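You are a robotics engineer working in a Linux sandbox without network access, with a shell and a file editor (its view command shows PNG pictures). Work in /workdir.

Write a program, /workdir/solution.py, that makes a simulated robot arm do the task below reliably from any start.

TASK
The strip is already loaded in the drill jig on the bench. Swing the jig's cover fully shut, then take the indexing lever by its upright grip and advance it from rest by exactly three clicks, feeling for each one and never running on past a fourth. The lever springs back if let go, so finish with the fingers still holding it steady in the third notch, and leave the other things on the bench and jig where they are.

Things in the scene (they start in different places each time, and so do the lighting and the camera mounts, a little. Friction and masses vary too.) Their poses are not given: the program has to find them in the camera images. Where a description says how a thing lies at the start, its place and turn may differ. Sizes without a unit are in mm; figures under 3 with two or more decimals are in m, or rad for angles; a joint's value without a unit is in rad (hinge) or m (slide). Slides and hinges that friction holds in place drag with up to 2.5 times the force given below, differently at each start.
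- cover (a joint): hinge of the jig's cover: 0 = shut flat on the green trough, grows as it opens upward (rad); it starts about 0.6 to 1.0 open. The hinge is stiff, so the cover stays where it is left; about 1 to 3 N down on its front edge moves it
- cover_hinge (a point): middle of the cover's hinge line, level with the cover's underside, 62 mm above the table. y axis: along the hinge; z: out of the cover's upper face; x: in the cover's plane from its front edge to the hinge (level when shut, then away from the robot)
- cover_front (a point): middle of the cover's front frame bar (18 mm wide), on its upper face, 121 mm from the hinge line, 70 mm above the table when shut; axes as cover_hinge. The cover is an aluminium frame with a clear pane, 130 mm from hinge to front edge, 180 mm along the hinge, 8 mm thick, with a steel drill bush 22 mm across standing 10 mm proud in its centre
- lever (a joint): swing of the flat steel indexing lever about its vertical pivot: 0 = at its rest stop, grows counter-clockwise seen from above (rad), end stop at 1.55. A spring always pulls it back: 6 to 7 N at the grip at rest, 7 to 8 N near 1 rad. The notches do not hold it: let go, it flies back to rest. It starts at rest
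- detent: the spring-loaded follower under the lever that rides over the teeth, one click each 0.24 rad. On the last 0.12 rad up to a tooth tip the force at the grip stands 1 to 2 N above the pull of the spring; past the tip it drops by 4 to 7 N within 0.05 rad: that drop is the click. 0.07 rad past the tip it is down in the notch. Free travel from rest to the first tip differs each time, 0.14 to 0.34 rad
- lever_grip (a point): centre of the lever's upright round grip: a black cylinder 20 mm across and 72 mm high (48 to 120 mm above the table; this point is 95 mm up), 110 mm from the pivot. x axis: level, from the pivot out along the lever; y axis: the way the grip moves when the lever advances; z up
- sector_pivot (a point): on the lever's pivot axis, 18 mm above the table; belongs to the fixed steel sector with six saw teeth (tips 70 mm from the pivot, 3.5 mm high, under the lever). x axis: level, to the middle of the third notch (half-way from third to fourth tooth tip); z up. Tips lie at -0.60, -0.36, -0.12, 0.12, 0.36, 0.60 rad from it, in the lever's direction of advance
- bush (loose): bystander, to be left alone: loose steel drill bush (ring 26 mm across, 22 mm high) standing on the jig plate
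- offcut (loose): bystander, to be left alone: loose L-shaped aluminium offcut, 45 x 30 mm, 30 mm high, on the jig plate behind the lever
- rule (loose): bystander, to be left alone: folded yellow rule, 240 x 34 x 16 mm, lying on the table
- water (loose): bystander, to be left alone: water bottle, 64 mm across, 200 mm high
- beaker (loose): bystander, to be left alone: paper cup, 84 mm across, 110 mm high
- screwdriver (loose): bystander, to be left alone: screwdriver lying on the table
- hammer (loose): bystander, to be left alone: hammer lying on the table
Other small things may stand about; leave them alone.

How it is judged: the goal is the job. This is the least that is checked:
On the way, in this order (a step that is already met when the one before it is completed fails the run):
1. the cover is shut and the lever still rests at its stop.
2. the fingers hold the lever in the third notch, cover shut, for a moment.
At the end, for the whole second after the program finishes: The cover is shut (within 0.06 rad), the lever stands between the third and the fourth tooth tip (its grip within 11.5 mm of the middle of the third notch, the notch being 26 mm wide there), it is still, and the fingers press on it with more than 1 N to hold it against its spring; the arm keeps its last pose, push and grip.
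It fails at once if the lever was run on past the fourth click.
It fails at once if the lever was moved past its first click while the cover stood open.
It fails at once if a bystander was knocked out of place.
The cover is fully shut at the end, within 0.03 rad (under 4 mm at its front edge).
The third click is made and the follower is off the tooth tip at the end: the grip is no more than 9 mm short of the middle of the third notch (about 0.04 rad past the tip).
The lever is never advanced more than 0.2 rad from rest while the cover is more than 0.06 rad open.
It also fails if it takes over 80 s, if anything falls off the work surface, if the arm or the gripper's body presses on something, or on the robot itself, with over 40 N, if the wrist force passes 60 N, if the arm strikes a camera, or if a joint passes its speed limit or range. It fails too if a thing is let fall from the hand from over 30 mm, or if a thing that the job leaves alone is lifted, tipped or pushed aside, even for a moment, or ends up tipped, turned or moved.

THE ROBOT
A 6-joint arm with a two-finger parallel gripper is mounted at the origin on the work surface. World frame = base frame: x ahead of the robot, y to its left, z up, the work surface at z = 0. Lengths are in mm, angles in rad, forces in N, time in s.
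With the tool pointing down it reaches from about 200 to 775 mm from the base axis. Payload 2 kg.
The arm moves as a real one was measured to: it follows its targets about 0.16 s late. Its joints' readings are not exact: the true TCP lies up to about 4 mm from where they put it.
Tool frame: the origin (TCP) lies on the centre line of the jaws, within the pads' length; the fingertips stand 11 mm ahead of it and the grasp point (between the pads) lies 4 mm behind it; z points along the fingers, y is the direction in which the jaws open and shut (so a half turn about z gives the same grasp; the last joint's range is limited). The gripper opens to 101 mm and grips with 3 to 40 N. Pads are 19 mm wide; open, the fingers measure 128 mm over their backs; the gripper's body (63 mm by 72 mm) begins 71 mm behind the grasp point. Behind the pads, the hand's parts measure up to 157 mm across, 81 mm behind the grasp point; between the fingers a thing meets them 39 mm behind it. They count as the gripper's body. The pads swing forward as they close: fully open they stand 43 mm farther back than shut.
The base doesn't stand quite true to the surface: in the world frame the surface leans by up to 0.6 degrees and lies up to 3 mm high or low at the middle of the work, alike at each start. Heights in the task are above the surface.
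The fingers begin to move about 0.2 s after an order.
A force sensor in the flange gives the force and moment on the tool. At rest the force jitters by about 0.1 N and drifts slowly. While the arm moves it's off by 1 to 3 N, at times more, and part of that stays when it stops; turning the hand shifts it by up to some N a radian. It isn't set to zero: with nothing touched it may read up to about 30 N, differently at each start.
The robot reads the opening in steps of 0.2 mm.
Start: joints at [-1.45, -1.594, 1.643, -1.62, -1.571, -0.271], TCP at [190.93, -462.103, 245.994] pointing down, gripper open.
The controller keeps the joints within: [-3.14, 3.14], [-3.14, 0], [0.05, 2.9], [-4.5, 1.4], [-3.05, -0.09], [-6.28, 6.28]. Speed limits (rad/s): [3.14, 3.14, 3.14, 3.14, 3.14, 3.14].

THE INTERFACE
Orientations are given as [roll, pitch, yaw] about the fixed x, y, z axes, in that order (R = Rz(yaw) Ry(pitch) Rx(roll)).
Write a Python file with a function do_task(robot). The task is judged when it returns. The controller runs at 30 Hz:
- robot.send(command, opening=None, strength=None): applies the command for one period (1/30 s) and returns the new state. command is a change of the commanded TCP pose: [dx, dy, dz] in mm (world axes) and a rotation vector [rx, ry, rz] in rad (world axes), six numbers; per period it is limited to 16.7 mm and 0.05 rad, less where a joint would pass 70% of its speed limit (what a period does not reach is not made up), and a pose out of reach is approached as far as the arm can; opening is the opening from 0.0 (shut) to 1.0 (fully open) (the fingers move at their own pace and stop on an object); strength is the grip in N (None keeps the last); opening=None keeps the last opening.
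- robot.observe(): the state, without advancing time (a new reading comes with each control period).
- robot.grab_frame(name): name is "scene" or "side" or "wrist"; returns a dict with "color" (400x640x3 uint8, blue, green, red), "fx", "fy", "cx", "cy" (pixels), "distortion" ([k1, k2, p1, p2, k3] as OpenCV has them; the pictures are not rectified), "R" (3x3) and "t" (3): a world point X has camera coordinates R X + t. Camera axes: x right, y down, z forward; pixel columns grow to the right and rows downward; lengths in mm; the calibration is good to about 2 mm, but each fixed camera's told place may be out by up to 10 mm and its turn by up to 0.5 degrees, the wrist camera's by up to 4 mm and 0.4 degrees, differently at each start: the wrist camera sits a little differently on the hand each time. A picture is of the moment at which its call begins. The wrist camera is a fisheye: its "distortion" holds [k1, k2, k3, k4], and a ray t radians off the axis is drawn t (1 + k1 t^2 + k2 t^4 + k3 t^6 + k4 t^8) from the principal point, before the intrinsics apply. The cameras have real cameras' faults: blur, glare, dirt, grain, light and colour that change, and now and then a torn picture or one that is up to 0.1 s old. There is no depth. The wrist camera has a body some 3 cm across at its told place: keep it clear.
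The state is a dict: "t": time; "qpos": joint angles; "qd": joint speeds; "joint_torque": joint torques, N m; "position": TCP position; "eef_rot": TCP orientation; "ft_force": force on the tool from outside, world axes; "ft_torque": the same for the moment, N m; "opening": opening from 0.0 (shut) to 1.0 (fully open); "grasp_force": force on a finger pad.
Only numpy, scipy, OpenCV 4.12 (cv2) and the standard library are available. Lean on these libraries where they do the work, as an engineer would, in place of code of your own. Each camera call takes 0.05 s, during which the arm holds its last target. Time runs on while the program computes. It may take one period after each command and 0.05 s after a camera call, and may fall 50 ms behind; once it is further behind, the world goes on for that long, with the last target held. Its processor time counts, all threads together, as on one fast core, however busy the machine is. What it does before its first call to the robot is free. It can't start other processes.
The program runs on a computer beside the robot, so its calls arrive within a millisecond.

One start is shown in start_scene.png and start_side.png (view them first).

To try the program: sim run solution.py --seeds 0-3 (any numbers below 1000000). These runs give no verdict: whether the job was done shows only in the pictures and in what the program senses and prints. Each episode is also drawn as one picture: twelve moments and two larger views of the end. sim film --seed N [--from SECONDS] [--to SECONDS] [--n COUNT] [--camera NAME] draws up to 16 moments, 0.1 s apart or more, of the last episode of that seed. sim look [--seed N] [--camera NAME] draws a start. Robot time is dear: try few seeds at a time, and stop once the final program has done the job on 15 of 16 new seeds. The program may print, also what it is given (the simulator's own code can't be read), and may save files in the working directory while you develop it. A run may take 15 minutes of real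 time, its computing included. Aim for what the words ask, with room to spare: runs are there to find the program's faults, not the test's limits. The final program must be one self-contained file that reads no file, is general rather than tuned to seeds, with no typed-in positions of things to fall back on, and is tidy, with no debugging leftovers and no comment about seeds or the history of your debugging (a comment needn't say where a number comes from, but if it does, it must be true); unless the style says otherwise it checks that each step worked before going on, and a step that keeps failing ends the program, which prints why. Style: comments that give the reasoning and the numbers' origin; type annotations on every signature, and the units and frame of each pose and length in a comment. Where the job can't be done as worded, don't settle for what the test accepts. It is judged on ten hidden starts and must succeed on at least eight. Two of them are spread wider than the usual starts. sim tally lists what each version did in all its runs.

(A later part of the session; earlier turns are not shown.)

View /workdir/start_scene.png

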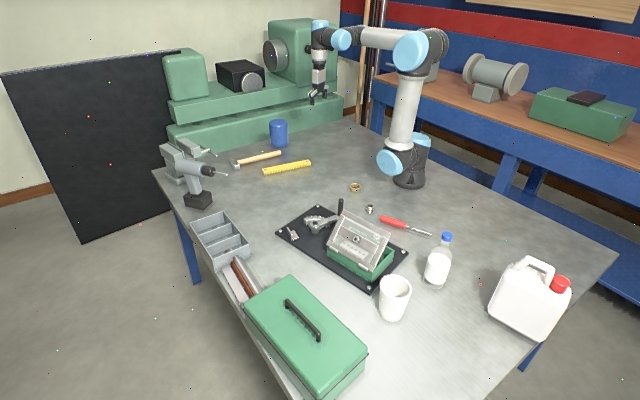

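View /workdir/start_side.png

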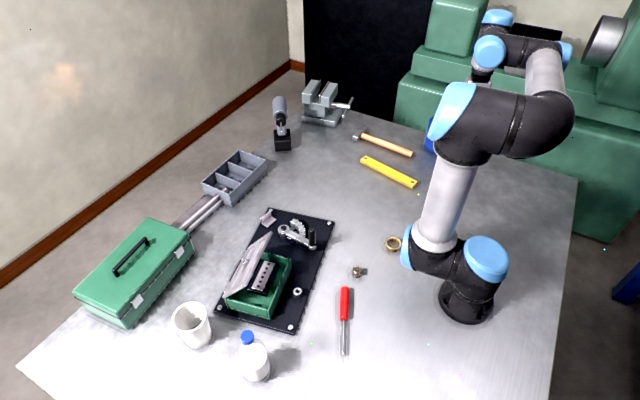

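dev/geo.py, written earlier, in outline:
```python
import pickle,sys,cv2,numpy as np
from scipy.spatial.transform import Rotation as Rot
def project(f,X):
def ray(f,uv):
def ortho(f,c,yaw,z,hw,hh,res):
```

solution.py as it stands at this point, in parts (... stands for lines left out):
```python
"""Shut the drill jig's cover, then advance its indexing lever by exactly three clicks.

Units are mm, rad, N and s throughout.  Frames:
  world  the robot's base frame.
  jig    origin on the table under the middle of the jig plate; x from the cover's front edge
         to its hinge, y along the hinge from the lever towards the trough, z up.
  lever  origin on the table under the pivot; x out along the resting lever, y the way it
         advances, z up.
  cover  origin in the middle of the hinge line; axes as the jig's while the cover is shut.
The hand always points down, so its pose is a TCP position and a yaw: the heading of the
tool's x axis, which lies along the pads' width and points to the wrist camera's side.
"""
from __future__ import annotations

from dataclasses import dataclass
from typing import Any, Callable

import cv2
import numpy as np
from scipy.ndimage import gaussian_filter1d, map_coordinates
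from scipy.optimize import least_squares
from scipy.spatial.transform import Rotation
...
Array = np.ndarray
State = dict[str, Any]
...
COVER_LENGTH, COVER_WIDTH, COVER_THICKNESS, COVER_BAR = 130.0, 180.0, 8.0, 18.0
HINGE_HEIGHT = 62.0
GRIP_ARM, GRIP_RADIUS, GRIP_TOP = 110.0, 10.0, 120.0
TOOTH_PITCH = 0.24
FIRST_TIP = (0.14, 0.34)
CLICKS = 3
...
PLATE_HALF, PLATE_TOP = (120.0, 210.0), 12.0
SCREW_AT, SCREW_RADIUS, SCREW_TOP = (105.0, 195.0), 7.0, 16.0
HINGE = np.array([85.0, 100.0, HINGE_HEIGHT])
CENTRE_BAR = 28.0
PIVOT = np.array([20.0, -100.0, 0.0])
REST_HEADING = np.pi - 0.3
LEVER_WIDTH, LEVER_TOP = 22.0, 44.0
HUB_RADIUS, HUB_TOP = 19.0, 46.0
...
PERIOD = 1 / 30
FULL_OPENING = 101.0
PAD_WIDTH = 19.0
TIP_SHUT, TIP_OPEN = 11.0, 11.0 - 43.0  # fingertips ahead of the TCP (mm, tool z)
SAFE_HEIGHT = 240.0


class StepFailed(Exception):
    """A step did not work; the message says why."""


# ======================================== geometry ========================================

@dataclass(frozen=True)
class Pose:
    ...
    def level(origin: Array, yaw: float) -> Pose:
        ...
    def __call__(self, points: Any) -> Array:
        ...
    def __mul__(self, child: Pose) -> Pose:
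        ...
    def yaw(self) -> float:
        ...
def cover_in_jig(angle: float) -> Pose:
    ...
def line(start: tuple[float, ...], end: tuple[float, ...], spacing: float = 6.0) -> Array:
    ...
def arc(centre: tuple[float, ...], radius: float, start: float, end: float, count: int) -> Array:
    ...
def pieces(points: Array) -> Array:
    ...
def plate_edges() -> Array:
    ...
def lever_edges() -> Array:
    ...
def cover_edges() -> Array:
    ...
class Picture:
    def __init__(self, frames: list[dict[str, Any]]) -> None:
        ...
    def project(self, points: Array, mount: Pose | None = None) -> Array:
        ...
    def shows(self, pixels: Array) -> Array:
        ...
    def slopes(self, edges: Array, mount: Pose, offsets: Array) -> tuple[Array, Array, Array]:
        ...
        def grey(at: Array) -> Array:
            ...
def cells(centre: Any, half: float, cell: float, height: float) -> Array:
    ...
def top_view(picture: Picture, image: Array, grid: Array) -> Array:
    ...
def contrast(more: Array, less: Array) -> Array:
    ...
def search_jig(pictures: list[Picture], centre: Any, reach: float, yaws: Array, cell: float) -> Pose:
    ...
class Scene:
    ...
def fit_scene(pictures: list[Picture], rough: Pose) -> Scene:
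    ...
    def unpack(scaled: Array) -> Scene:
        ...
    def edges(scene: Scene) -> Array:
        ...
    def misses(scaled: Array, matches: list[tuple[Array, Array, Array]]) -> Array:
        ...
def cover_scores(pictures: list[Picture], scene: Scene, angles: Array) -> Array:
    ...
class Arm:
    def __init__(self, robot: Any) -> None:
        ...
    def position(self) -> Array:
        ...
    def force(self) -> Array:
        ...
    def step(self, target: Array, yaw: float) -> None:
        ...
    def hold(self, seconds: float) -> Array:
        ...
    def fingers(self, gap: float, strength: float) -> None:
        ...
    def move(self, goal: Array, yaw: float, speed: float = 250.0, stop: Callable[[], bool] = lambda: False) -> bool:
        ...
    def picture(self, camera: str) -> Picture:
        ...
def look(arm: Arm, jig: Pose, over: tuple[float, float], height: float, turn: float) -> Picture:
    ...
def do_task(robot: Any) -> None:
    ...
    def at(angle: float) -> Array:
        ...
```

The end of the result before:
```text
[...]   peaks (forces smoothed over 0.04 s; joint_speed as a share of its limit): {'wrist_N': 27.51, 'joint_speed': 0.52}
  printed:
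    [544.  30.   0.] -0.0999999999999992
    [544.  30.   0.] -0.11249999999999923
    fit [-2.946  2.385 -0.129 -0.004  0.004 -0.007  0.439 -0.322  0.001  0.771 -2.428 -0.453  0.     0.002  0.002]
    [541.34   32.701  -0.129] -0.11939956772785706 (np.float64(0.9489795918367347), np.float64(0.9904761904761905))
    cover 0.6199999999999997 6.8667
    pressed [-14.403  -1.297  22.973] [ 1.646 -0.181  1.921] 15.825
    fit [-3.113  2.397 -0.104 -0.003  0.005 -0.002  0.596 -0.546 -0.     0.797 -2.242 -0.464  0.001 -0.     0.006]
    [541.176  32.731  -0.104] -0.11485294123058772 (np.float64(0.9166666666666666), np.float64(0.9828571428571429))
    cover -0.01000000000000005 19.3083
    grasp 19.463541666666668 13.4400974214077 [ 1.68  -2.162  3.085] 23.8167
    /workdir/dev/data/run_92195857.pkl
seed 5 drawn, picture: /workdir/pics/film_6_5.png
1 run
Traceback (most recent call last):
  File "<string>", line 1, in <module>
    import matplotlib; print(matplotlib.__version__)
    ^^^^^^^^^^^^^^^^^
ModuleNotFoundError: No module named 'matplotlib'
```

```bash
cd /workdir/dev; cat > plot.py <<'E'
from geo import *
def plot(x,ys,w=1500,h=380,title='',vl=()):
    im=np.full((h,w,3),255,np.uint8); lo=min(np.min(y) for y in ys); hi=max(np.max(y) for y in ys)
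    X=lambda v:(40+(np.asarray(v)-x.min())/(x.max()-x.min())*(w-50)).astype(int); Y=lambda v:(h-20-(np.asarray(v)-lo)/(hi-lo+1e-9)*(h-30)).astype(int)
    def ticks(a,b):
        s=10**np.floor(np.log10((b-a)/4)); s*=2 if (b-a)/s>20 else 1; return np.arange(np.ceil(a/s)*s,b,s)
    for t in ticks(lo,hi): cv2.line(im,(40,int(Y(t))),(w,int(Y(t))),(225,)*3); cv2.putText(im,'%.3g'%t,(0,int(Y(t))),0,.4,(0,0,0))
    for t in ticks(x.min(),x.max()): cv2.line(im,(int(X(t)),0),(int(X(t)),h-20),(225,)*3); cv2.putText(im,'%.3g'%t,(int(X(t)),h-5),0,.4,(0,0,0))
    for t in vl: cv2.line(im,(int(X(t)),0),(int(X(t)),h-20),(200,0,200))
    for y,c in zip(ys,[(0,0,255),(0,150,0),(255,0,0),(0,0,0),(0,160,200)]): cv2.polylines(im,[np.c_[X(x),Y(y)].astype(np.int32)],False,c,1,cv2.LINE_AA)
    cv2.putText(im,title,(60,20),0,.6,(0,0,0)); return im
def load(fn):
    log,fr,note=pickle.load(open(fn,'rb'))
    D={k:np.array([l[2][k] for l in log]) for k in log[0][2]}
    D['cmd']=np.array([l[0] for l in log]); D['Ft']=Rot.from_euler('z',-D['eef_rot'][:,2]).apply(D['ft_force'])
    return D,fr,note
E
cat > t7.py <<'E'
from plot import *
D,fr,note=load(sys.argv[1]); t=D['t']; print(note)
o,yw=note['lever']; p=D['position']-o; ang=(np.arctan2(p[:,1],p[:,0])-yw+np.pi)%(2*np.pi)-np.pi; rad=np.hypot(p[:,0],p[:,1])
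a=(t>8)&(t<17); b=t>21; c=t>23.8
F=D['Ft']
cv2.imwrite('o.png',np.vstack([plot(t[a],(F[a]-F[a][45]).T,title='cover'),plot(t[b],list((F[b]-F[b][30]).T)+[rad[b]-110,D['grasp_force'][b]],title='lever'),plot(ang[c],(F[c]-F[b][30]).T,title='vs angle'),plot(t[b],[D['opening'][b]*101],h=200)]))
cv2.imwrite('f0.png',np.vstack([np.hstack([fr[i][1]['color'] for i in r]) for r in ((-15,-12),(-9,-6),(-3,6))]))
E
python3 t7.py data/run_92195857.pkl
```

View /workdir/dev/o.png

View /workdir/dev/f0.png

View /workdir/pics/film_6_5.png

```text
{'lever': (array([550.115, -69.513,   0.139]), 2.726452399997358), 'radius': np.float64(111.14281033348664)}
```

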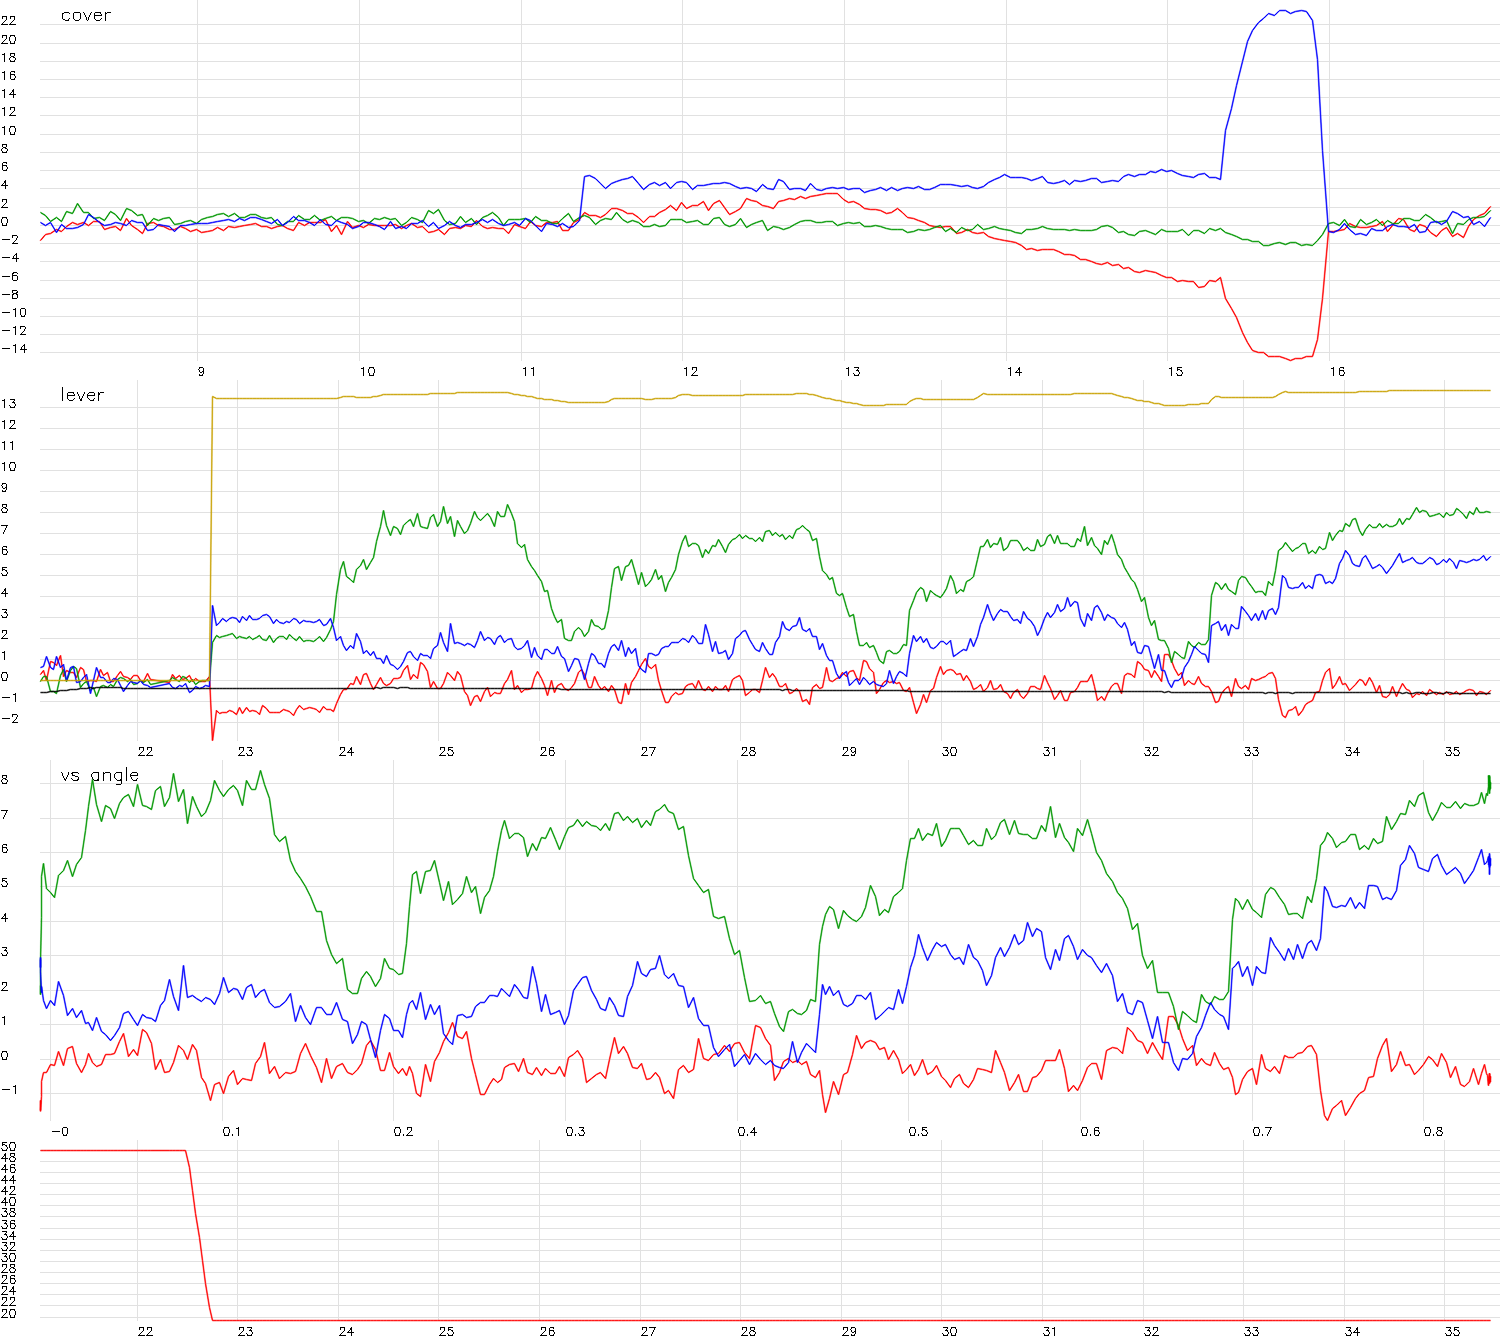

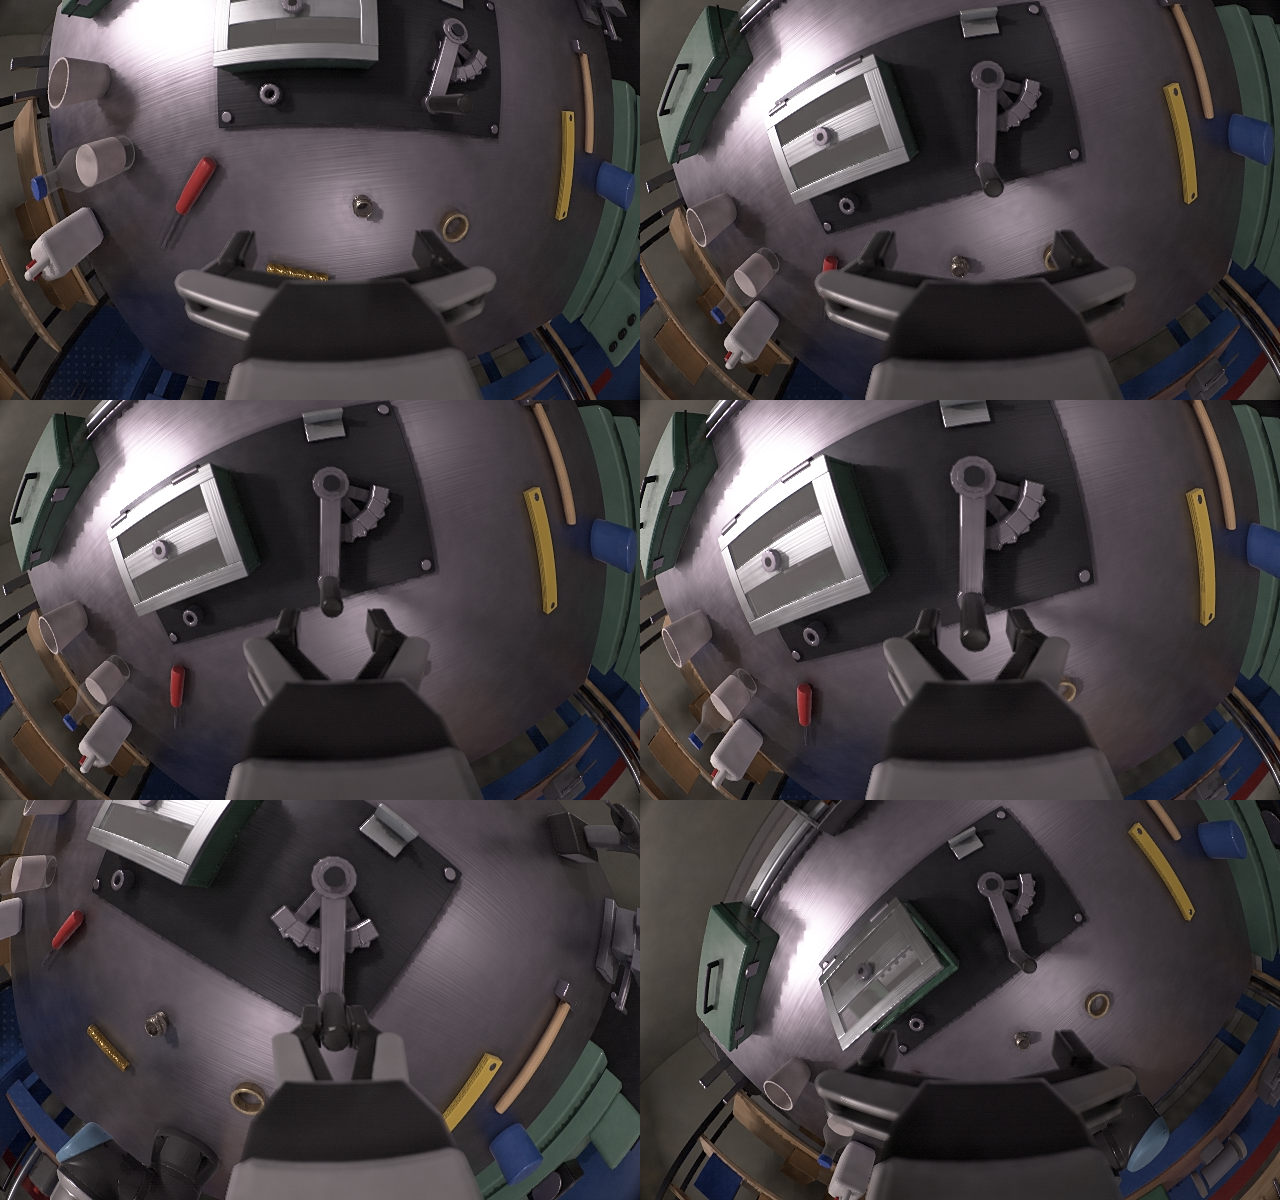

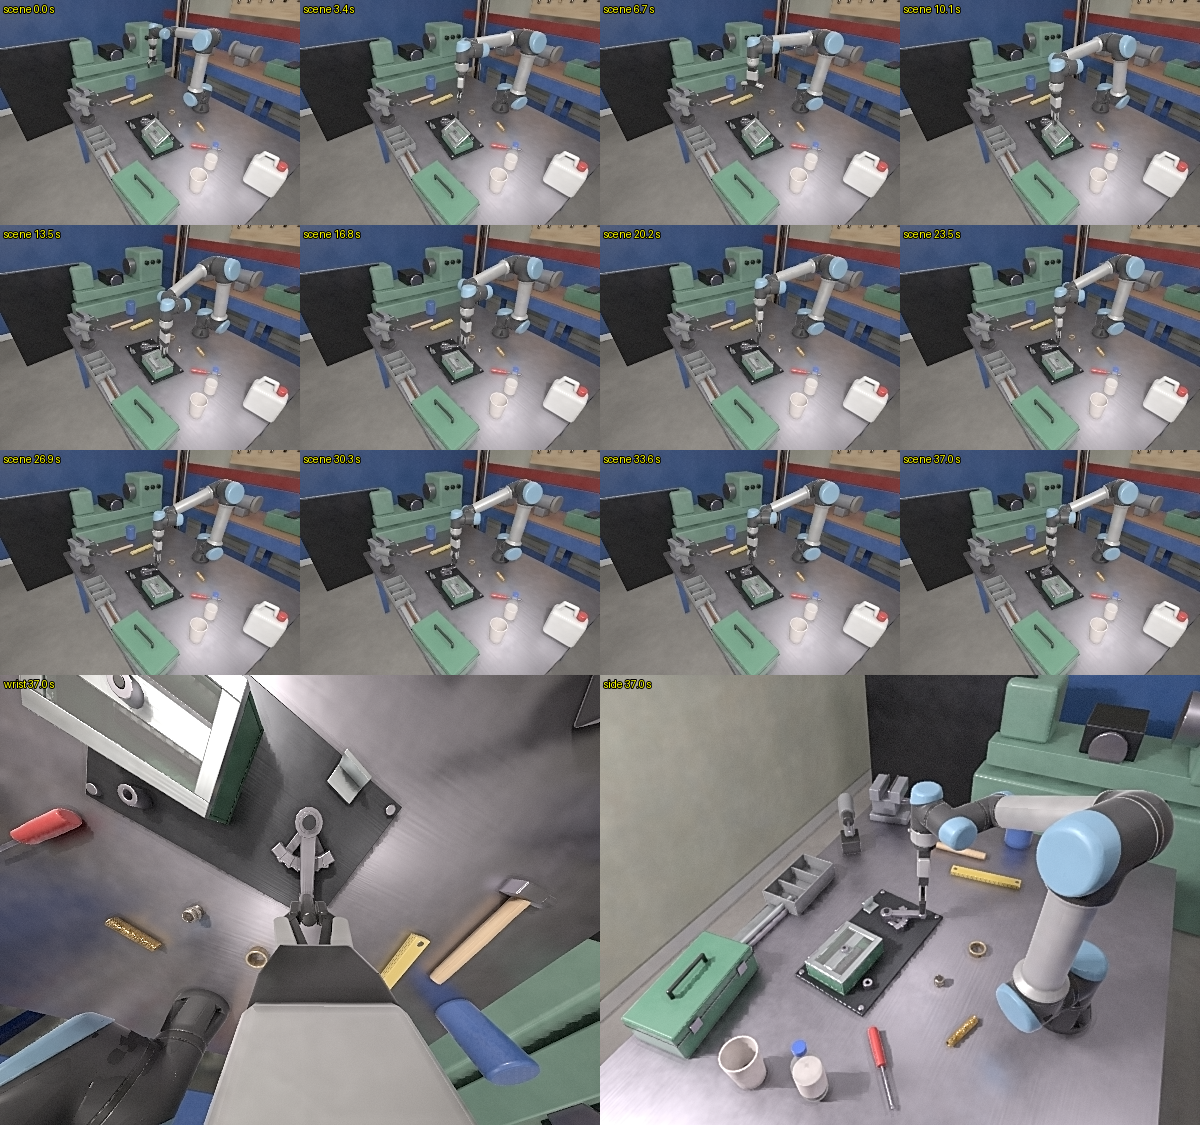

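```bash
cd /workdir; cat > solution.py <<'E'
"""Shut the drill jig's cover, then advance its indexing lever by exactly three clicks.

The fixed cameras find the jig roughly; a model of its edges, fitted to several wrist pictures,
finds it closely.  The shut fingertips swing the cover down until it is felt to seat.  The fingers
then take the lever's grip and carry it round its pivot, counting the clicks in the wrist force.

Units are mm, rad, N and s throughout.  Frames:
  world  the robot's base frame.
  jig    origin on the table under the middle of the jig plate; x from the shut cover's front edge
         to its hinge, y along the hinge from the lever's end to the trough's, z up.
  lever  origin on the table under the pivot; x out along the lever at rest, y the way it
         advances, z up.  It stays put when the lever swings.
  cover  origin in the middle of the hinge line; swings with the cover; axes as the jig's when shut.
  hand   the tool always points down, so its pose is a TCP position and a yaw.  x is the tool's x
         (across the pads, towards the wrist camera), y the line of the jaws, z up.
"""
from __future__ import annotations

from dataclasses import dataclass
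from typing import Any, Callable, Sequence, TypeVar

import cv2
import numpy as np
from numpy.typing import ArrayLike
from scipy.ndimage import map_coordinates
from scipy.optimize import least_squares
from scipy.signal import find_peaks
from scipy.spatial.transform import Rotation

Array = np.ndarray
Result = TypeVar("Result")

# ---- The jig, from the task's description (mm, rad) ----
COVER_LENGTH, COVER_WIDTH, COVER_THICKNESS, COVER_BAR = 130.0, 180.0, 8.0, 18.0
COVER_WIDEST_START = 1.0
HINGE_HEIGHT = 62.0
GRIP_ARM, GRIP_DIAMETER, GRIP_TOP = 110.0, 20.0, 120.0  # arm: from the pivot; top: over the table
TOOTH_PITCH = 0.24
FIRST_TIP_RANGE = (0.14, 0.34)  # lever angle from rest
CLICK_WIDTH = 0.05  # the force drops within this much lever angle
CLICKS = 3

# ---- The jig's own shape, measured in wrist pictures from several places (mm, rad; jig frame) ----
PLATE_HALF, PLATE_TOP = (120.0, 210.0), 12.0
SCREW_AT, SCREW_RADIUS, SCREW_TOP = (105.0, 195.0), 7.0, 16.0  # one in each corner of the plate
HINGE = np.array([85.0, 100.0, HINGE_HEIGHT])
CENTRE_BAR = 28.0  # width of the bar that carries the cover's drill bush
PIVOT = np.array([20.0, -100.0, 0.0])
REST_HEADING = np.pi - 0.3  # of the lever at rest
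LEVER_WIDTH, LEVER_TOP = 22.0, 44.0
HUB_RADIUS, HUB_TOP = 19.0, 46.0

# ---- The robot, from its description and its camera's told place (mm, s) ----
PERIOD = 1 / 30
FULL_OPENING = 101.0
PAD_WIDTH = 19.0
TIP_SHUT, TIP_OPEN = 11.0, 11.0 - 43.0  # fingertips ahead of the TCP, along the tool's z
CAMERA_AHEAD = 83.0  # wrist camera from the TCP, along the hand's x

# ---- Choices (mm over the table, N, rad) ----
SURVEY_HEIGHT = 250.0  # TCP; shut fingertips clear the 200 mm bottle and the upright cover
CLOSE_HEIGHT = 170.0  # TCP; used only over the plate with the cover shut, where the grip is tallest
GRASP_HEIGHT = 96.0  # TCP; the pads lie wholly on the grip, whose top stays clear of the palm
GRIP_STRENGTH = 20.0  # twice the most that the lever resists with
BUMP_FORCE = 22.0  # well over the cover's drag (7.5 N) and the lever's pull (10 N), well under 40 N
CLICK_LAG = 0.012  # middle of the force's drop past the tooth tip, as seen in a recorded sweep
CLICK_SLACK = 0.03  # how far a click may lie from where it is due: 3 mm at the grip


class StepFailed(Exception):
    """A step did not work; the message says why."""


# ============================================ geometry ============================================

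@dataclass(frozen=True)
class Pose:
    """A frame within its parent frame: origin (mm) and orientation."""
    origin: Array
    turn: Rotation

    @staticmethod
    def level(origin: ArrayLike, yaw: float) -> Pose:
        return Pose(np.asarray(origin, float), Rotation.from_euler("z", yaw))

    def __call__(self, points: ArrayLike) -> Array:
        """Points (..., 3) of this frame, given in the parent frame (mm)."""
        return np.asarray(points, float) @ self.turn.as_matrix().T + self.origin

    def __mul__(self, child: Pose) -> Pose:
        return Pose(self(child.origin), self.turn * child.turn)

    def local(self, point: Array) -> Array:
        """A point of the parent frame, given in this frame (mm)."""
        return self.turn.apply(point - self.origin, inverse=True)

    @property
    def yaw(self) -> float:
        return float(self.turn.as_euler("xyz")[2])


def cover_in_jig(angle: float) -> Pose:
    """The cover frame within the jig frame when the cover is `angle` rad open."""
    return Pose(HINGE, Rotation.from_euler("y", angle))


# An outline is an array (n, 2, 3) of short pieces, start and end in mm.  Where it matters, they run
# with the brighter side on their left as seen from above.

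def outline(points: Array) -> Array:
    return np.stack([points[:-1], points[1:]], axis=1)


def line(start: Sequence[float], end: Sequence[float], spacing: float) -> Array:
    return outline(np.linspace(start, end, int(np.linalg.norm(np.subtract(end, start)) / spacing) + 2))


def arc(centre: Sequence[float], radius: float, start: float, end: float, count: int) -> Array:
    angles = np.linspace(start, end, count + 1)
    return outline(centre + radius * np.column_stack([np.cos(angles), np.sin(angles), np.zeros(count + 1)]))


def plate_outline() -> Array:
    """The dark plate's rim and bright screw heads, less what the trough hides (jig frame)."""
    (x, y), (sx, sy), z = PLATE_HALF, SCREW_AT, PLATE_TOP
    rim = [(x, -30, z), (x, -y, z), (-x, -y, z), (-x, y, z), (-70, y, z)]
    return np.concatenate([line(start, end, 10) for start, end in zip(rim, rim[1:])]
                          + [arc((*at, SCREW_TOP), SCREW_RADIUS, 0, 2 * np.pi, 16)
                             for at in ((sx, -sy), (-sx, -sy), (-sx, sy))])


def lever_outline() -> Array:
    """The bright lever's sides, and the part of its hub that is clear of the sector (lever frame)."""
    half, z, inner, outer = LEVER_WIDTH / 2, LEVER_TOP, HUB_RADIUS + 6, GRIP_ARM - 18
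    return np.concatenate([line((inner, -half, z), (outer, -half, z), 3),
                           line((outer, half, z), (inner, half, z), 3),
                           arc((0, 0, HUB_TOP), HUB_RADIUS, 2.0, 5.5, 24)])


def cover_outline() -> Array:
    """The edges of the bars on the cover's upper face (cover frame)."""
    z, side, pane = COVER_THICKNESS, COVER_WIDTH / 2, COVER_WIDTH / 2 - COVER_BAR
    across = (COVER_LENGTH, COVER_LENGTH - COVER_BAR,
              (COVER_LENGTH + CENTRE_BAR) / 2, (COVER_LENGTH - CENTRE_BAR) / 2)
    return np.concatenate([line((-x, -pane, z), (-x, pane, z), 6) for x in across]
                          + [line((-COVER_LENGTH, y, z), (-COVER_BAR, y, z), 6)
                             for y in (-side, -pane, pane, side)])


# ============================================= vision =============================================

NO_SHIFT = Pose.level(np.zeros(3), 0.0)


class Picture:
    """A still view and its calibration.  `mount` arguments correct the camera's told pose: they
    are the told camera frame within the true one."""

    def __init__(self, frames: list[dict[str, Any]]) -> None:
        # The median drops a torn frame and thins the grain.  The logarithm makes an edge count the
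        # same in shade as in glare; the added 20 grey levels keep noise in the blacks from counting.
        self.colour = np.median([frame["color"] for frame in frames], axis=0).astype(np.float32)
        self.grey = cv2.GaussianBlur(np.log(self.colour.mean(axis=2) + 20), (0, 0), 0.7)
        told = frames[-1]
        self.matrix = np.array([[told["fx"], 0, told["cx"]], [0, told["fy"], told["cy"]], [0, 0, 1.0]])
        self.distortion = np.asarray(told["distortion"], float)
        self.world = Pose(np.asarray(told["t"], float), Rotation.from_matrix(told["R"]))  # in the camera frame
        self.last_row = self.grey.shape[0] - 3.0  # lowest usable pixel row

    def project(self, points: Array, mount: Pose = NO_SHIFT) -> Array:
        """World points (..., 3; mm) as pixels (..., 2)."""
        local = (mount * self.world)(points).reshape(-1, 1, 3)
        lens = cv2.fisheye if len(self.distortion) == 4 else cv2
        pixels, _ = lens.projectPoints(local, np.zeros(3), np.zeros(3), self.matrix, self.distortion)
        return pixels.reshape(*points.shape[:-1], 2)

    def shows(self, pixels: Array) -> Array:
        return np.all((pixels > 2) & (pixels < (self.grey.shape[1] - 3, self.last_row)), axis=-1)

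    def slopes(self, pieces: Array, mount: Pose, offsets: Array) -> tuple[Array, Array, Array]:
        """For each piece of a world outline: its middle (pixels), its leftward normal, and the rise
        in log brightness per pixel at each of `offsets` (pixels) along that normal."""
        ends = self.project(pieces, mount)
        middle, along = ends.mean(axis=1), ends[:, 1] - ends[:, 0]
        along /= np.linalg.norm(along, axis=1, keepdims=True)
        normal = np.column_stack([along[:, 1], -along[:, 0]])

        def brightness(across: Array) -> Array:
            spots = middle[:, None] + across[:, None] * normal[:, None]
            strip = np.stack([spots - along[:, None], spots, spots + along[:, None]])
            return map_coordinates(self.grey, [strip[..., 1], strip[..., 0]], order=1, mode="nearest").mean(axis=0)

        return middle, normal, (brightness(offsets + 0.5) - brightness(offsets - 0.5)) * self.shows(middle)[:, None]

    def top_view(self, image: Array, grid: Array) -> Array:
        """`image` (of this picture's size) sampled at a grid of world points (mm)."""
        def sample(source: Array, at: Array) -> Array:
            return cv2.remap(source, at.astype(np.float32), None, cv2.INTER_LINEAR, borderMode=cv2.BORDER_REPLICATE)

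        # The projection is smooth, so it is worked out for every fourth cell only and interpolated.
        rows, columns = np.indices(grid.shape[:2]) / 4
        return sample(image, sample(self.project(grid[::4, ::4]).astype(np.float32), np.dstack([columns, rows])))


def square_grid(centre: ArrayLike, half: float, cell: float) -> Array:
    """Points (n, n, 3) on a level square about `centre`, x along the first index (mm)."""
    steps = np.arange(-round(half / cell), round(half / cell) + 1) * cell
    x, y = np.meshgrid(steps, steps, indexing="ij")
    return np.dstack([x, y, np.zeros_like(x)]) + centre


def contrast(more: Array, less: Array) -> Array:
    """A kernel that gives the mean over one mask less the mean over another."""
    return (more / more.sum() - less / less.sum()).astype(np.float32)


def search_jig(pictures: list[Picture], centre: ArrayLike, reach: float, yaws: Array, cell: float) -> Pose:
    """The jig frame in the world, to about a cell (mm), within `reach` (mm) of `centre` (world x, y).

    In a top view the jig is a dark rectangle with bright corner screws and one green end."""
    margin = np.hypot(*PLATE_HALF) + 4 * cell
    grid = square_grid((*centre, PLATE_TOP), reach + margin, cell)
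    trough_grid = grid + (0, 0, (HINGE_HEIGHT - PLATE_TOP) / 2)
    grey, greenness = np.zeros((2, *grid.shape[:2]), np.float32)
    for picture in pictures:
        blue, green, red = cv2.split(cv2.GaussianBlur(picture.colour, (0, 0), 1) + 8)
        grey += picture.top_view(picture.grey, grid)
        # Capped, so that something of a more vivid green cannot outvote the plate's shape.
        greenness += picture.top_view(np.clip(np.log(green / np.maximum(blue, red)), 0, 0.3), trough_grid)

    patch, found = square_grid(np.zeros(3), margin, cell), []
    for yaw in yaws:
        x, y, _ = np.moveaxis(Pose.level(np.zeros(3), -yaw)(patch), -1, 0)
        outside = np.maximum(abs(x) - PLATE_HALF[0], abs(y) - PLATE_HALF[1])
        rim = abs(outside) < 4 * cell
        screw = np.hypot(abs(x) - SCREW_AT[0], abs(y) - SCREW_AT[1]) / SCREW_RADIUS
        trough = (x < HINGE[0]) & (x > HINGE[0] - COVER_LENGTH) & (abs(y - HINGE[1]) < COVER_WIDTH / 2)
        shape = (contrast(rim & (outside > 0), rim & (outside < 0))
                 + 0.5 * contrast(screw < 1, (screw > 1) & (screw < 2)))
        colour = 2 * contrast(trough, (outside < 4 * cell) & ~trough)
        score = cv2.matchTemplate(grey, shape, cv2.TM_CCORR) + cv2.matchTemplate(greenness, colour, cv2.TM_CCORR)
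        row, column = np.add(np.unravel_index(score.argmax(), score.shape), len(patch) // 2)
        found.append((score.max(), *grid[row, column, :2], yaw))
    _, x, y, yaw = max(found)
    return Pose.level((x, y, 0.0), yaw)


@dataclass(frozen=True)
class Scene:
    """What the wrist camera has established."""
    jig: Pose  # in the world
    lever: Pose  # in the world
    mount: Pose  # correction of the wrist camera's told pose
    pictures: list[Picture]


def fit_scene(pictures: list[Picture], rough: Pose) -> Scene:
    """Fit the plate's and the resting lever's outlines to wrist pictures, from a rough jig pose.

    The camera may sit 4 mm from its told place, which is a fifth of a pad's width.  That error turns
    with the hand and the jig does not, so pictures at different yaws let it be fitted as well."""
    plate, lever = plate_outline(), lever_outline()
    # Expected size of each unknown (mm, rad); it scales them and weakly holds them near zero.
    spread = np.array([20, 20, 3, 0.005, 0.005, 0.1,  # jig: shift and turn from `rough`
                       3, 3, 0.05,  # lever: shift and turn on the plate
                       2, 2, 2, 0.004, 0.004, 0.004])  # camera: shift and turn on the hand

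    def unpack(scaled: Array) -> Scene:
        v = scaled * spread
        jig = rough * Pose(v[0:3], Rotation.from_rotvec(v[3:6]))
        return Scene(jig, jig * Pose.level(PIVOT + (v[6], v[7], 0), REST_HEADING + v[8]),
                     Pose(v[9:12], Rotation.from_rotvec(v[12:15])), pictures)

    def pieces(scene: Scene) -> Array:
        return np.concatenate([scene.jig(plate), scene.lever(lever)])

    def match(scene: Scene, picture: Picture, reach: float) -> tuple[Array, Array, Array]:
        """Each piece's best edge within `reach` pixels: place, normal, and whether it is above the grain."""
        offsets = np.arange(-reach, reach + 0.01, 0.25)
        middle, normal, slope = picture.slopes(pieces(scene), scene.mount, offsets)
        best = np.argmax(slope * np.exp(-0.5 * (offsets / reach) ** 2), axis=1)
        return middle + offsets[best, None] * normal, normal, slope.max(axis=1) > 0.02

    def misses(scene: Scene, at: Array, normal: Array) -> Array:
        """Distance (pixels) of each piece from its edge, for each picture."""
        middles = pieces(scene).mean(axis=1)
        return np.sum((np.array([p.project(middles, scene.mount) for p in pictures]) - at) * normal, axis=-1)

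    scaled = np.zeros(len(spread))
    for reach in (6.0, 4.0, 2.5, 2.5):  # the search narrows so that shadows' edges drop out
        at, normal, seen = map(np.array, zip(*(match(unpack(scaled), p, reach) for p in pictures)))
        scaled = least_squares(lambda s: np.r_[misses(unpack(s), at, normal)[seen], 0.5 * s], scaled,
                               loss="cauchy", f_scale=reach / 4, max_nfev=8).x

    # A right fit has about nine pieces in ten within a pixel of an edge.
    scene = unpack(scaled)
    shown = np.array([picture.shows(pixels) for picture, pixels in zip(pictures, at)])
    hit = shown & seen & (abs(misses(scene, at, normal)) < 1)
    for name, part in (("jig plate", np.s_[:, :len(plate)]), ("resting lever", np.s_[:, len(plate):])):
        share = hit[part].sum() / max(shown[part].sum(), 1)
        if share < 0.6:
            raise StepFailed(f"only {share:.0%} of the {name}'s outline is seen where it should be")
    return scene


def cover_angle(scene: Scene, pictures: list[Picture]) -> float:
    """The opening (rad) at which the cover's bars lie best on the pictures' edges.

    Aluminium may look brighter or darker than what is behind it, so either sign of edge counts, and
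    each piece's vote is capped so that a glint cannot decide."""
    angles, bars = np.arange(-0.1, 1.4, 0.01), cover_outline()
    pieces = np.concatenate([(scene.jig * cover_in_jig(angle))(bars) for angle in angles])
    votes = sum(np.minimum(abs(p.slopes(pieces, scene.mount, np.zeros(1))[2]), 0.1) for p in pictures)
    return float(angles[votes.reshape(len(angles), -1).sum(axis=1).argmax()])


# ============================================ the arm =============================================

class Arm:
    """The robot, commanded by TCP position (mm, world) and hand yaw (rad, world)."""

    def __init__(self, robot: Any) -> None:
        self.robot = robot
        self.state: dict[str, Any] = robot.observe()
        self.target, self.yaw = self.position, float(self.state["eef_rot"][2])

    @property
    def position(self) -> Array:
        """Measured TCP position (mm, world)."""
        return np.array(self.state["position"], float)

    @property
    def force(self) -> Array:
        """Wrist force (N), not zeroed, in the hand frame: most of the sensor's offset turns with it."""
        return Rotation.from_euler("z", -self.state["eef_rot"][2]).apply(self.state["ft_force"])

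    @property
    def gap(self) -> float:
        """Distance between the pads (mm)."""
        return self.state["opening"] * FULL_OPENING

    def step(self, target: Array, yaw: float) -> None:
        """Command a nearby pose for one period."""
        self.state = self.robot.send(np.r_[target - self.target, 0, 0, yaw - self.yaw])
        self.target, self.yaw = target, yaw

    def hold(self, seconds: float) -> Array:
        """Keep still; returns the mean force (N, hand frame) over the second half of the wait."""
        forces = []
        for _ in range(round(seconds / PERIOD)):
            self.step(self.target, self.yaw)
            forces.append(self.force)
        return np.mean(forces[len(forces) // 2:], axis=0)

    def set_fingers(self, gap: float) -> None:
        """Order a gap (mm) between the pads; they get there in their own time."""
        self.state = self.robot.send(np.zeros(6), opening=gap / FULL_OPENING, strength=GRIP_STRENGTH)

    def glide(self, goal: Array, yaw: float, speed: float, guarded: bool) -> bool:
        """A straight, eased move at a mean `speed` (mm/s); False if it is guarded and bumps into something."""
        start, start_yaw, zero = self.target, self.yaw, self.force
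        # Easing peaks at 1.5 times the mean, so 0.7 rad/s stays under the 0.05 rad a period allowed.
        seconds = max(np.linalg.norm(goal - start) / speed, abs(yaw - start_yaw) / 0.7, 0.4)
        for u in np.linspace(0, 1, round(seconds / PERIOD) + 1)[1:]:
            share = u * u * (3 - 2 * u)
            self.step(start + share * (goal - start), start_yaw + share * (yaw - start_yaw))
            if guarded and np.linalg.norm(self.force - zero) > BUMP_FORCE:
                return False
        return True

    def move(self, goal: Array, yaw: float, speed: float = 220.0) -> None:
        """Go to a pose through free space, let the arm's 0.16 s lag die away, and check that it is there."""
        for _ in range(2):
            start, start_yaw = self.target, self.yaw
            if not self.glide(goal, yaw, speed, guarded=True):
                self.glide(start, start_yaw, speed, guarded=False)
                raise StepFailed("the hand bumped into something")
            self.hold(0.5)
            if np.linalg.norm(self.position - goal) < 1.5:
                return
            # The controller drops what it cannot reach in a period, so count on from the true pose.
            self.target, self.yaw = self.position, float(self.state["eef_rot"][2])
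        raise StepFailed(f"the arm cannot reach {goal.round()} mm")

    def rise(self, height: float) -> None:
        """Lift straight up to at least `height` (mm, world).  Unguarded: leaving a contact changes the force."""
        self.glide(np.r_[self.target[:2], max(height, self.target[2])], self.yaw, 100.0, guarded=False)

    def picture(self, camera: str) -> Picture:
        picture = Picture([self.robot.grab_frame(camera) for _ in range(3)])
        if camera == "wrist":  # the open hand fills the picture from its fingertips down
            tool = Pose(self.position, Rotation.from_euler("xyz", self.state["eef_rot"]))
            picture.last_row = picture.project(tool([[PAD_WIDTH / 2, 0, TIP_OPEN]]))[0, 1] - 6
        return picture


def look(arm: Arm, jig: Pose, over: tuple[float, float], height: float, turn: float) -> Picture:
    """A wrist picture with the camera `over` a spot (mm, jig frame), the TCP at `height` (mm) and the
    hand at `turn` (rad) to the jig.  From over the plate its sides are hidden and its rim is one clean edge."""
    arm.set_fingers(FULL_OPENING)
    yaw = jig.yaw + turn
    arm.move(Pose.level(jig([*over, height]), yaw)([-CAMERA_AHEAD, 0, 0]), yaw)
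    arm.hold(0.1)  # a picture may be this old
    return arm.picture("wrist")


# ============================================ the steps ===========================================

def find_jig(arm: Arm, overviews: list[Picture]) -> Scene:
    """Find the jig in `overviews`, then closely from above.  Adds a wrist view to them for a further try."""
    # Searched: the bench ahead of the robot (world, mm), at any yaw that leaves the hinge on the far side.
    rough = search_jig(overviews, (520.0, 0.0), 350.0, np.arange(-1.2, 1.21, 0.05), 6.0)
    right = look(arm, rough, (10, -50), SURVEY_HEIGHT, -0.7)
    middle = look(arm, rough, (20, -10), SURVEY_HEIGHT, 0.0)
    overviews.append(middle)
    rough = search_jig([middle], rough.origin[:2], 50.0, rough.yaw + np.arange(-0.15, 0.151, 0.0125), 2.0)
    left = look(arm, rough, (10, -50), SURVEY_HEIGHT, 0.7)
    return fit_scene([right, middle, left], rough)


def press_cover(arm: Arm, jig: Pose, start: float) -> None:
    """Swing the shut fingertips about the hinge from a cover angle of `start` (rad) until the cover seats."""
    def tcp(angle: float) -> Array:
        """World TCP (mm) that puts the tips' near edge on the middle of the front bar's upper face."""
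        bar = cover_in_jig(angle)([COVER_BAR / 2 - COVER_LENGTH, 0, COVER_THICKNESS])
        return jig(bar + (PAD_WIDTH / 2, 0, TIP_SHUT))

    # The table, the camera and the joint readings leave the height uncertain by several mm, so the
    # last 0.09 rad (11 mm) either side of shut is felt for slowly.
    near = 0.09
    arm.set_fingers(0.0)
    arm.rise(SURVEY_HEIGHT)
    arm.move(np.r_[tcp(start)[:2], SURVEY_HEIGHT], jig.yaw)
    arm.move(tcp(start), jig.yaw, speed=80.0)
    zero = arm.hold(0.2)
    for angle in np.arange(start, near, -0.35 * PERIOD):
        arm.step(tcp(angle), jig.yaw)
        if np.linalg.norm(arm.force - zero) > BUMP_FORCE:
            raise StepFailed(f"the cover is blocked about {angle:.2f} rad open")

    # The hinge's drag is at most 7.5 N, so 9 N more than now can only come from the trough's rim.
    # At 0.025 rad/s (3 mm/s) the arm's lag adds only half a millimetre of push.
    dragging = arm.hold(0.3)[2]
    for angle in np.arange(near, -near, -0.025 * PERIOD):
        arm.step(tcp(angle), jig.yaw)
        if arm.force[2] - dragging > 9.0:
            return
    raise StepFailed("the cover was not felt to seat")


def shut_cover(arm: Arm, scene: Scene) -> Scene:
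    """Shut the cover and see that it is shut; returns the scene refined by the closer pictures."""
    # The swing starts clear behind the cover, and behind its widest start even if that was misjudged.
    start = max(cover_angle(scene, scene.pictures), COVER_WIDEST_START) + 0.2
    try:
        press_cover(arm, scene.jig, start)
    finally:
        arm.rise(CLOSE_HEIGHT)
    # From the lever's end the cover is seen aslant, so that a gap under it shifts its edges.
    close = [look(arm, scene.jig, (40, -30), CLOSE_HEIGHT, 0.2),
             look(arm, scene.jig, (-10, -70), CLOSE_HEIGHT, -0.3)]
    scene = fit_scene(scene.pictures + close, scene.jig)
    angle = cover_angle(scene, close)
    if angle > 0.035:  # read in steps of 0.01 rad: this passes the task's 0.03 and no more
        raise StepFailed(f"the cover is seen {angle:.2f} rad open")
    print(f"cover shut: felt to seat, and seen at {angle:.2f} rad")
    return scene


class HeldLever:
    """The lever while the fingers hold its grip.  Angles are in rad from rest."""

    def __init__(self, arm: Arm, lever: Pose, zero: Array) -> None:
        self.arm, self.lever = arm, lever  # lever frame in the world
        self.zero = zero  # force reading (N, hand frame) just before the fingers closed
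        self.rest_yaw = arm.yaw  # world
        self.commanded = 0.0
        self.radius, self.height = GRIP_ARM, GRASP_HEIGHT  # of the TCP's path (mm, lever frame)

    @property
    def angle(self) -> float:
        """Measured, so free of the arm's lag."""
        x, y, _ = self.lever.local(self.arm.position)
        return float(np.arctan2(y, x))

    @property
    def load(self) -> Array:
        """Force of the lever on the hand (N): towards the pivot, back towards rest, up."""
        return self.arm.force - self.zero

    def swing(self, change: float) -> None:
        """Turn by `change` for one period.  The hand turns too, so the grip need not roll in the pads."""
        # The path gives way along the lever and upwards, which takes up any error in the pivot's place.
        # Hand on jig is some 20 N/mm stiff; at 0.15 mm/s a newton that settles in twice the arm's lag.
        inward, _, upward = np.clip(0.15 * self.load, -2.0, 2.0) * PERIOD
        self.radius, self.height = self.radius - inward, self.height + upward
        self.commanded += change
        tcp = self.lever * Pose.level(np.zeros(3), self.commanded)
        self.arm.step(tcp([self.radius, 0, self.height]), self.rest_yaw + self.commanded)

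    def swing_to(self, angle: float, speed: float) -> None:
        """Turn to `angle` at `speed` (rad/s)."""
        travel = angle - self.commanded
        count = int(abs(travel) / (speed * PERIOD)) + 1
        for _ in range(count):
            self.swing(travel / count)

    def check_hold(self) -> None:
        if abs(self.arm.gap - GRIP_DIAMETER) > 3.0 or self.arm.state["grasp_force"] < GRIP_STRENGTH / 4:
            raise StepFailed(f"the grip is not between the pads, which stand {self.arm.gap:.1f} mm apart")
        if np.linalg.norm(self.load) > BUMP_FORCE + GRIP_STRENGTH / 2:
            raise StepFailed(f"the lever binds at {self.angle:.2f} rad")


def find_tips(angles: list[float], pulls: list[float]) -> Array:
    """Lever angles (rad) of the tooth tips passed so far, from the lever's pull (N) at `angles`."""
    spacing = 0.002
    width = round(CLICK_WIDTH / spacing)
    grid = np.arange(0.0, max(angles), spacing)
    if len(grid) <= 2 * width:
        return np.empty(0)
    # Mean pull just before an angle less that just after it: blind to the sensor's offset and drift.
    # Averaged so, the weakest click (4 N) still gives about 3 N.
    pull = np.interp(grid, np.maximum.accumulate(angles), pulls)
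    drop = np.convolve(pull, np.repeat([-1.0, 1.0], width) / width, mode="valid")
    peaks, _ = find_peaks(drop, height=2.0, prominence=0.5, distance=TOOTH_PITCH / 2 / spacing)
    return grid[peaks + width] - CLICK_LAG


def count_clicks(held: HeldLever, speed: float) -> Array:
    """Advance at `speed` (rad/s) until the last click is felt; returns the tips' angles (rad).

    Each click must come where a tooth is due.  A missed or false one therefore stops the lever
    half a pitch before the next tip, so it is never carried over the fourth."""
    angles, pulls, tips = [], [], np.empty(0)
    while len(tips) < CLICKS:
        held.swing(speed * PERIOD)
        held.check_hold()
        angles.append(held.angle)
        pulls.append(held.load[1])
        tips = find_tips(angles, pulls)
        first_misplaced = len(tips) > 0 and abs(tips[0] - np.clip(tips[0], *FIRST_TIP_RANGE)) > CLICK_SLACK
        if first_misplaced or np.any(abs(np.diff(tips) - TOOTH_PITCH) > CLICK_SLACK):
            raise StepFailed(f"clicks at {tips.round(2)} rad do not fit the teeth")
        due = tips[-1] + TOOTH_PITCH if len(tips) else FIRST_TIP_RANGE[1]
        if held.commanded > due + TOOTH_PITCH / 2:
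            raise StepFailed(f"click {len(tips) + 1} was not felt by {held.angle:.2f} rad")
    return tips


def index_lever(arm: Arm, scene: Scene) -> None:
    """Take the grip, advance it by three clicks and hold it mid-notch; on failure put it back at rest."""
    # The hand's x points along the lever to the pivot, so one pad pushes squarely against the spring.
    yaw = (scene.lever * Pose.level(np.zeros(3), np.pi)).yaw
    gap = GRIP_DIAMETER + 30.0  # 15 mm to spare on either side
    speed = 0.08  # rad/s: a click spans about 20 force readings, and the arm lags by only 0.013 rad
    arm.set_fingers(gap)
    arm.move(scene.lever([GRIP_ARM, 0, GRIP_TOP + 30.0]), yaw)
    arm.move(scene.lever([GRIP_ARM, 0, GRASP_HEIGHT]), yaw, speed=40.0)
    held = HeldLever(arm, scene.lever, arm.hold(0.4))
    arm.set_fingers(0.0)
    arm.hold(1.0)
    try:
        held.check_hold()
        tips = count_clicks(held, speed)
        notch = tips[-1] + TOOTH_PITCH / 2
        held.swing_to(notch, speed)
        arm.hold(0.8)
        held.check_hold()
        if abs(held.angle - notch) > CLICK_SLACK:
            raise StepFailed(f"the lever stands at {held.angle:.2f} rad, not in the notch at {notch:.2f}")
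    except StepFailed:
        held.swing_to(0.0, 0.25)  # let go anywhere else, it would fly back
        arm.hold(0.3)
        arm.set_fingers(gap)
        arm.hold(0.8)
        arm.rise(GRIP_TOP + 30.0)
        raise
    print(f"clicks felt at {tips.round(3)} rad; holding at {held.angle:.3f} rad against {held.load[1]:.1f} N")


def with_retry(name: str, step: Callable[[], Result]) -> Result:
    """Run a step, and once more if it fails; the 80 s allow for no more than that."""
    try:
        return step()
    except StepFailed as why:
        print(f"{name}: {why}; trying again")
    try:
        return step()
    except StepFailed as why:
        raise StepFailed(f"{name} failed twice: {why}") from why


def do_task(robot: Any) -> None:
    cv2.setNumThreads(1)  # processor time counts over all threads, so more of them gain nothing
    arm = Arm(robot)
    overviews = [arm.picture("scene"), arm.picture("side")]
    try:
        found = with_retry("finding the jig", lambda: find_jig(arm, overviews))
        shut = with_retry("shutting the cover", lambda: shut_cover(arm, found))
        with_retry("indexing the lever", lambda: index_lever(arm, shut))
    except StepFailed as why:
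        print(f"stopped: {why}")
E
cat > dev/logged.py <<'E'
import sys,pickle,time,builtins,importlib.util
import numpy as np
np.set_printoptions(precision=3,suppress=True,linewidth=170)
spec=importlib.util.spec_from_file_location('solution','/workdir/solution.py'); solution=importlib.util.module_from_spec(spec); sys.modules['solution']=solution; spec.loader.exec_module(solution)
class Rec:
    def __init__(s,r): s.r=r; s.log=[]; s.frames=[]; s.note={}
    def send(s,c,opening=None,strength=None):
        st=s.r.send(c,opening=opening,strength=strength); s.log.append((np.array(c),opening,dict(st))); return st
    def observe(s): return s.r.observe()
    def grab_frame(s,n):
        f=s.r.grab_frame(n); s.frames.append((n,dict(f),dict(s.r.observe()))); return f
def do_task(robot):
    r=Rec(robot); fit=solution.fit_scene; pc=solution.press_cover
    def fit2(p,ro):
        sc=fit(p,ro); r.note.update({k:(getattr(sc,k).origin,getattr(sc,k).turn.as_rotvec()) for k in('jig','lever','mount')})
        print('jig',sc.jig.origin,round(sc.jig.yaw,3),'mount',sc.mount.origin); return sc
    def pc2(arm,jig,start):
        pc(arm,jig,start); print('start',round(start,2),'seat z err',round(jig.local(arm.position)[2]-81,1))
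    solution.fit_scene=fit2; solution.press_cover=pc2
    try:
        solution.do_task(r)
        for i in range(25): r.send(np.zeros(6))
        for i in range(3): r.grab_frame('wrist')
    finally:
        solution.fit_scene=fit; solution.press_cover=pc
        fn='/workdir/dev/data/r2_%d.pkl'%int(time.time()*100%1e9); print(fn)
        pickle.dump((r.log,r.frames,r.note),open(fn,'wb'))
E
sim run dev/logged.py --seeds 6-9
```

```text
seed 6: ran (39.58 s, 0.64 s of it while the program computed)
  peaks (forces smoothed over 0.04 s; joint_speed as a share of its limit): {'wrist_N': 14.2, 'joint_speed': 0.52}
  printed:
    jig [478.334 -98.864   3.637] -0.069 mount [ 1.466  0.004 -1.049]
    start 1.2 seat z err -1.2
    jig [478.641 -98.896   4.325] -0.072 mount [ 1.592 -0.008 -0.324]
    cover shut: felt to seat, and seen at 0.01 rad
    clicks felt at [0.204 0.432 0.682] rad; holding at 0.795 rad against 10.7 N
    /workdir/dev/data/r2_921985058.pkl
seed 7: ran (41.77 s, 0.73 s of it while the program computed)
  peaks (forces smoothed over 0.04 s; joint_speed as a share of its limit): {'wrist_N': 15.48, 'joint_speed': 0.45}
  printed:
    jig [557.06  120.737   1.097] -0.155 mount [-0.368  0.407 -0.332]
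    start 1.2 seat z err 0.5
    jig [557.321 120.648   1.473] -0.156 mount [-1.566 -0.216 -0.265]
    cover shut: felt to seat, and seen at -0.00 rad
    clicks felt at [0.304 0.544 0.786] rad; holding at 0.900 rad against 6.8 N
    /workdir/dev/data/r2_921985319.pkl
seed 8: ran (40.7 s, 0.67 s of it while the program computed)
  peaks (forces smoothed over 0.04 s; joint_speed as a share of its limit): {'wrist_N': 14.34, 'joint_speed': 0.46}
  printed:
    jig [566.845 178.252   0.751] 0.161 mount [-0.329  0.835 -0.047]
    start 1.2 seat z err 0.7
    jig [566.996 178.211   1.031] 0.161 mount [-0.852  0.617  0.099]
    cover shut: felt to seat, and seen at 0.03 rad
    clicks felt at [0.216 0.456 0.69 ] rad; holding at 0.803 rad against 2.6 N
    /workdir/dev/data/r2_921985129.pkl
seed 9: ran (41.63 s, 0.69 s of it while the program computed)
  peaks (forces smoothed over 0.04 s; joint_speed as a share of its limit): {'wrist_N': 13.47, 'joint_speed': 0.47}
  printed:
    jig [633.344 -26.166   1.879] 0.154 mount [ 2.324  0.387 -0.6  ]
    start 1.2 seat z err 0.2
    jig [633.397 -26.227   2.36 ] 0.154 mount [ 1.692  0.596 -0.   ]
    cover shut: felt to seat, and seen at 0.03 rad
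    clicks felt at [0.324 0.566 0.802] rad; holding at 0.916 rad against 12.5 N
    /workdir/dev/data/r2_921985203.pkl
seed 6 drawn, picture: /workdir/pics/film_10_6.png
seed 7 drawn, picture: /workdir/pics/film_10_7.png
seed 8 drawn, picture: /workdir/pics/film_10_8.png
seed 9 drawn, picture: /workdir/pics/film_10_9.png
4 run
```

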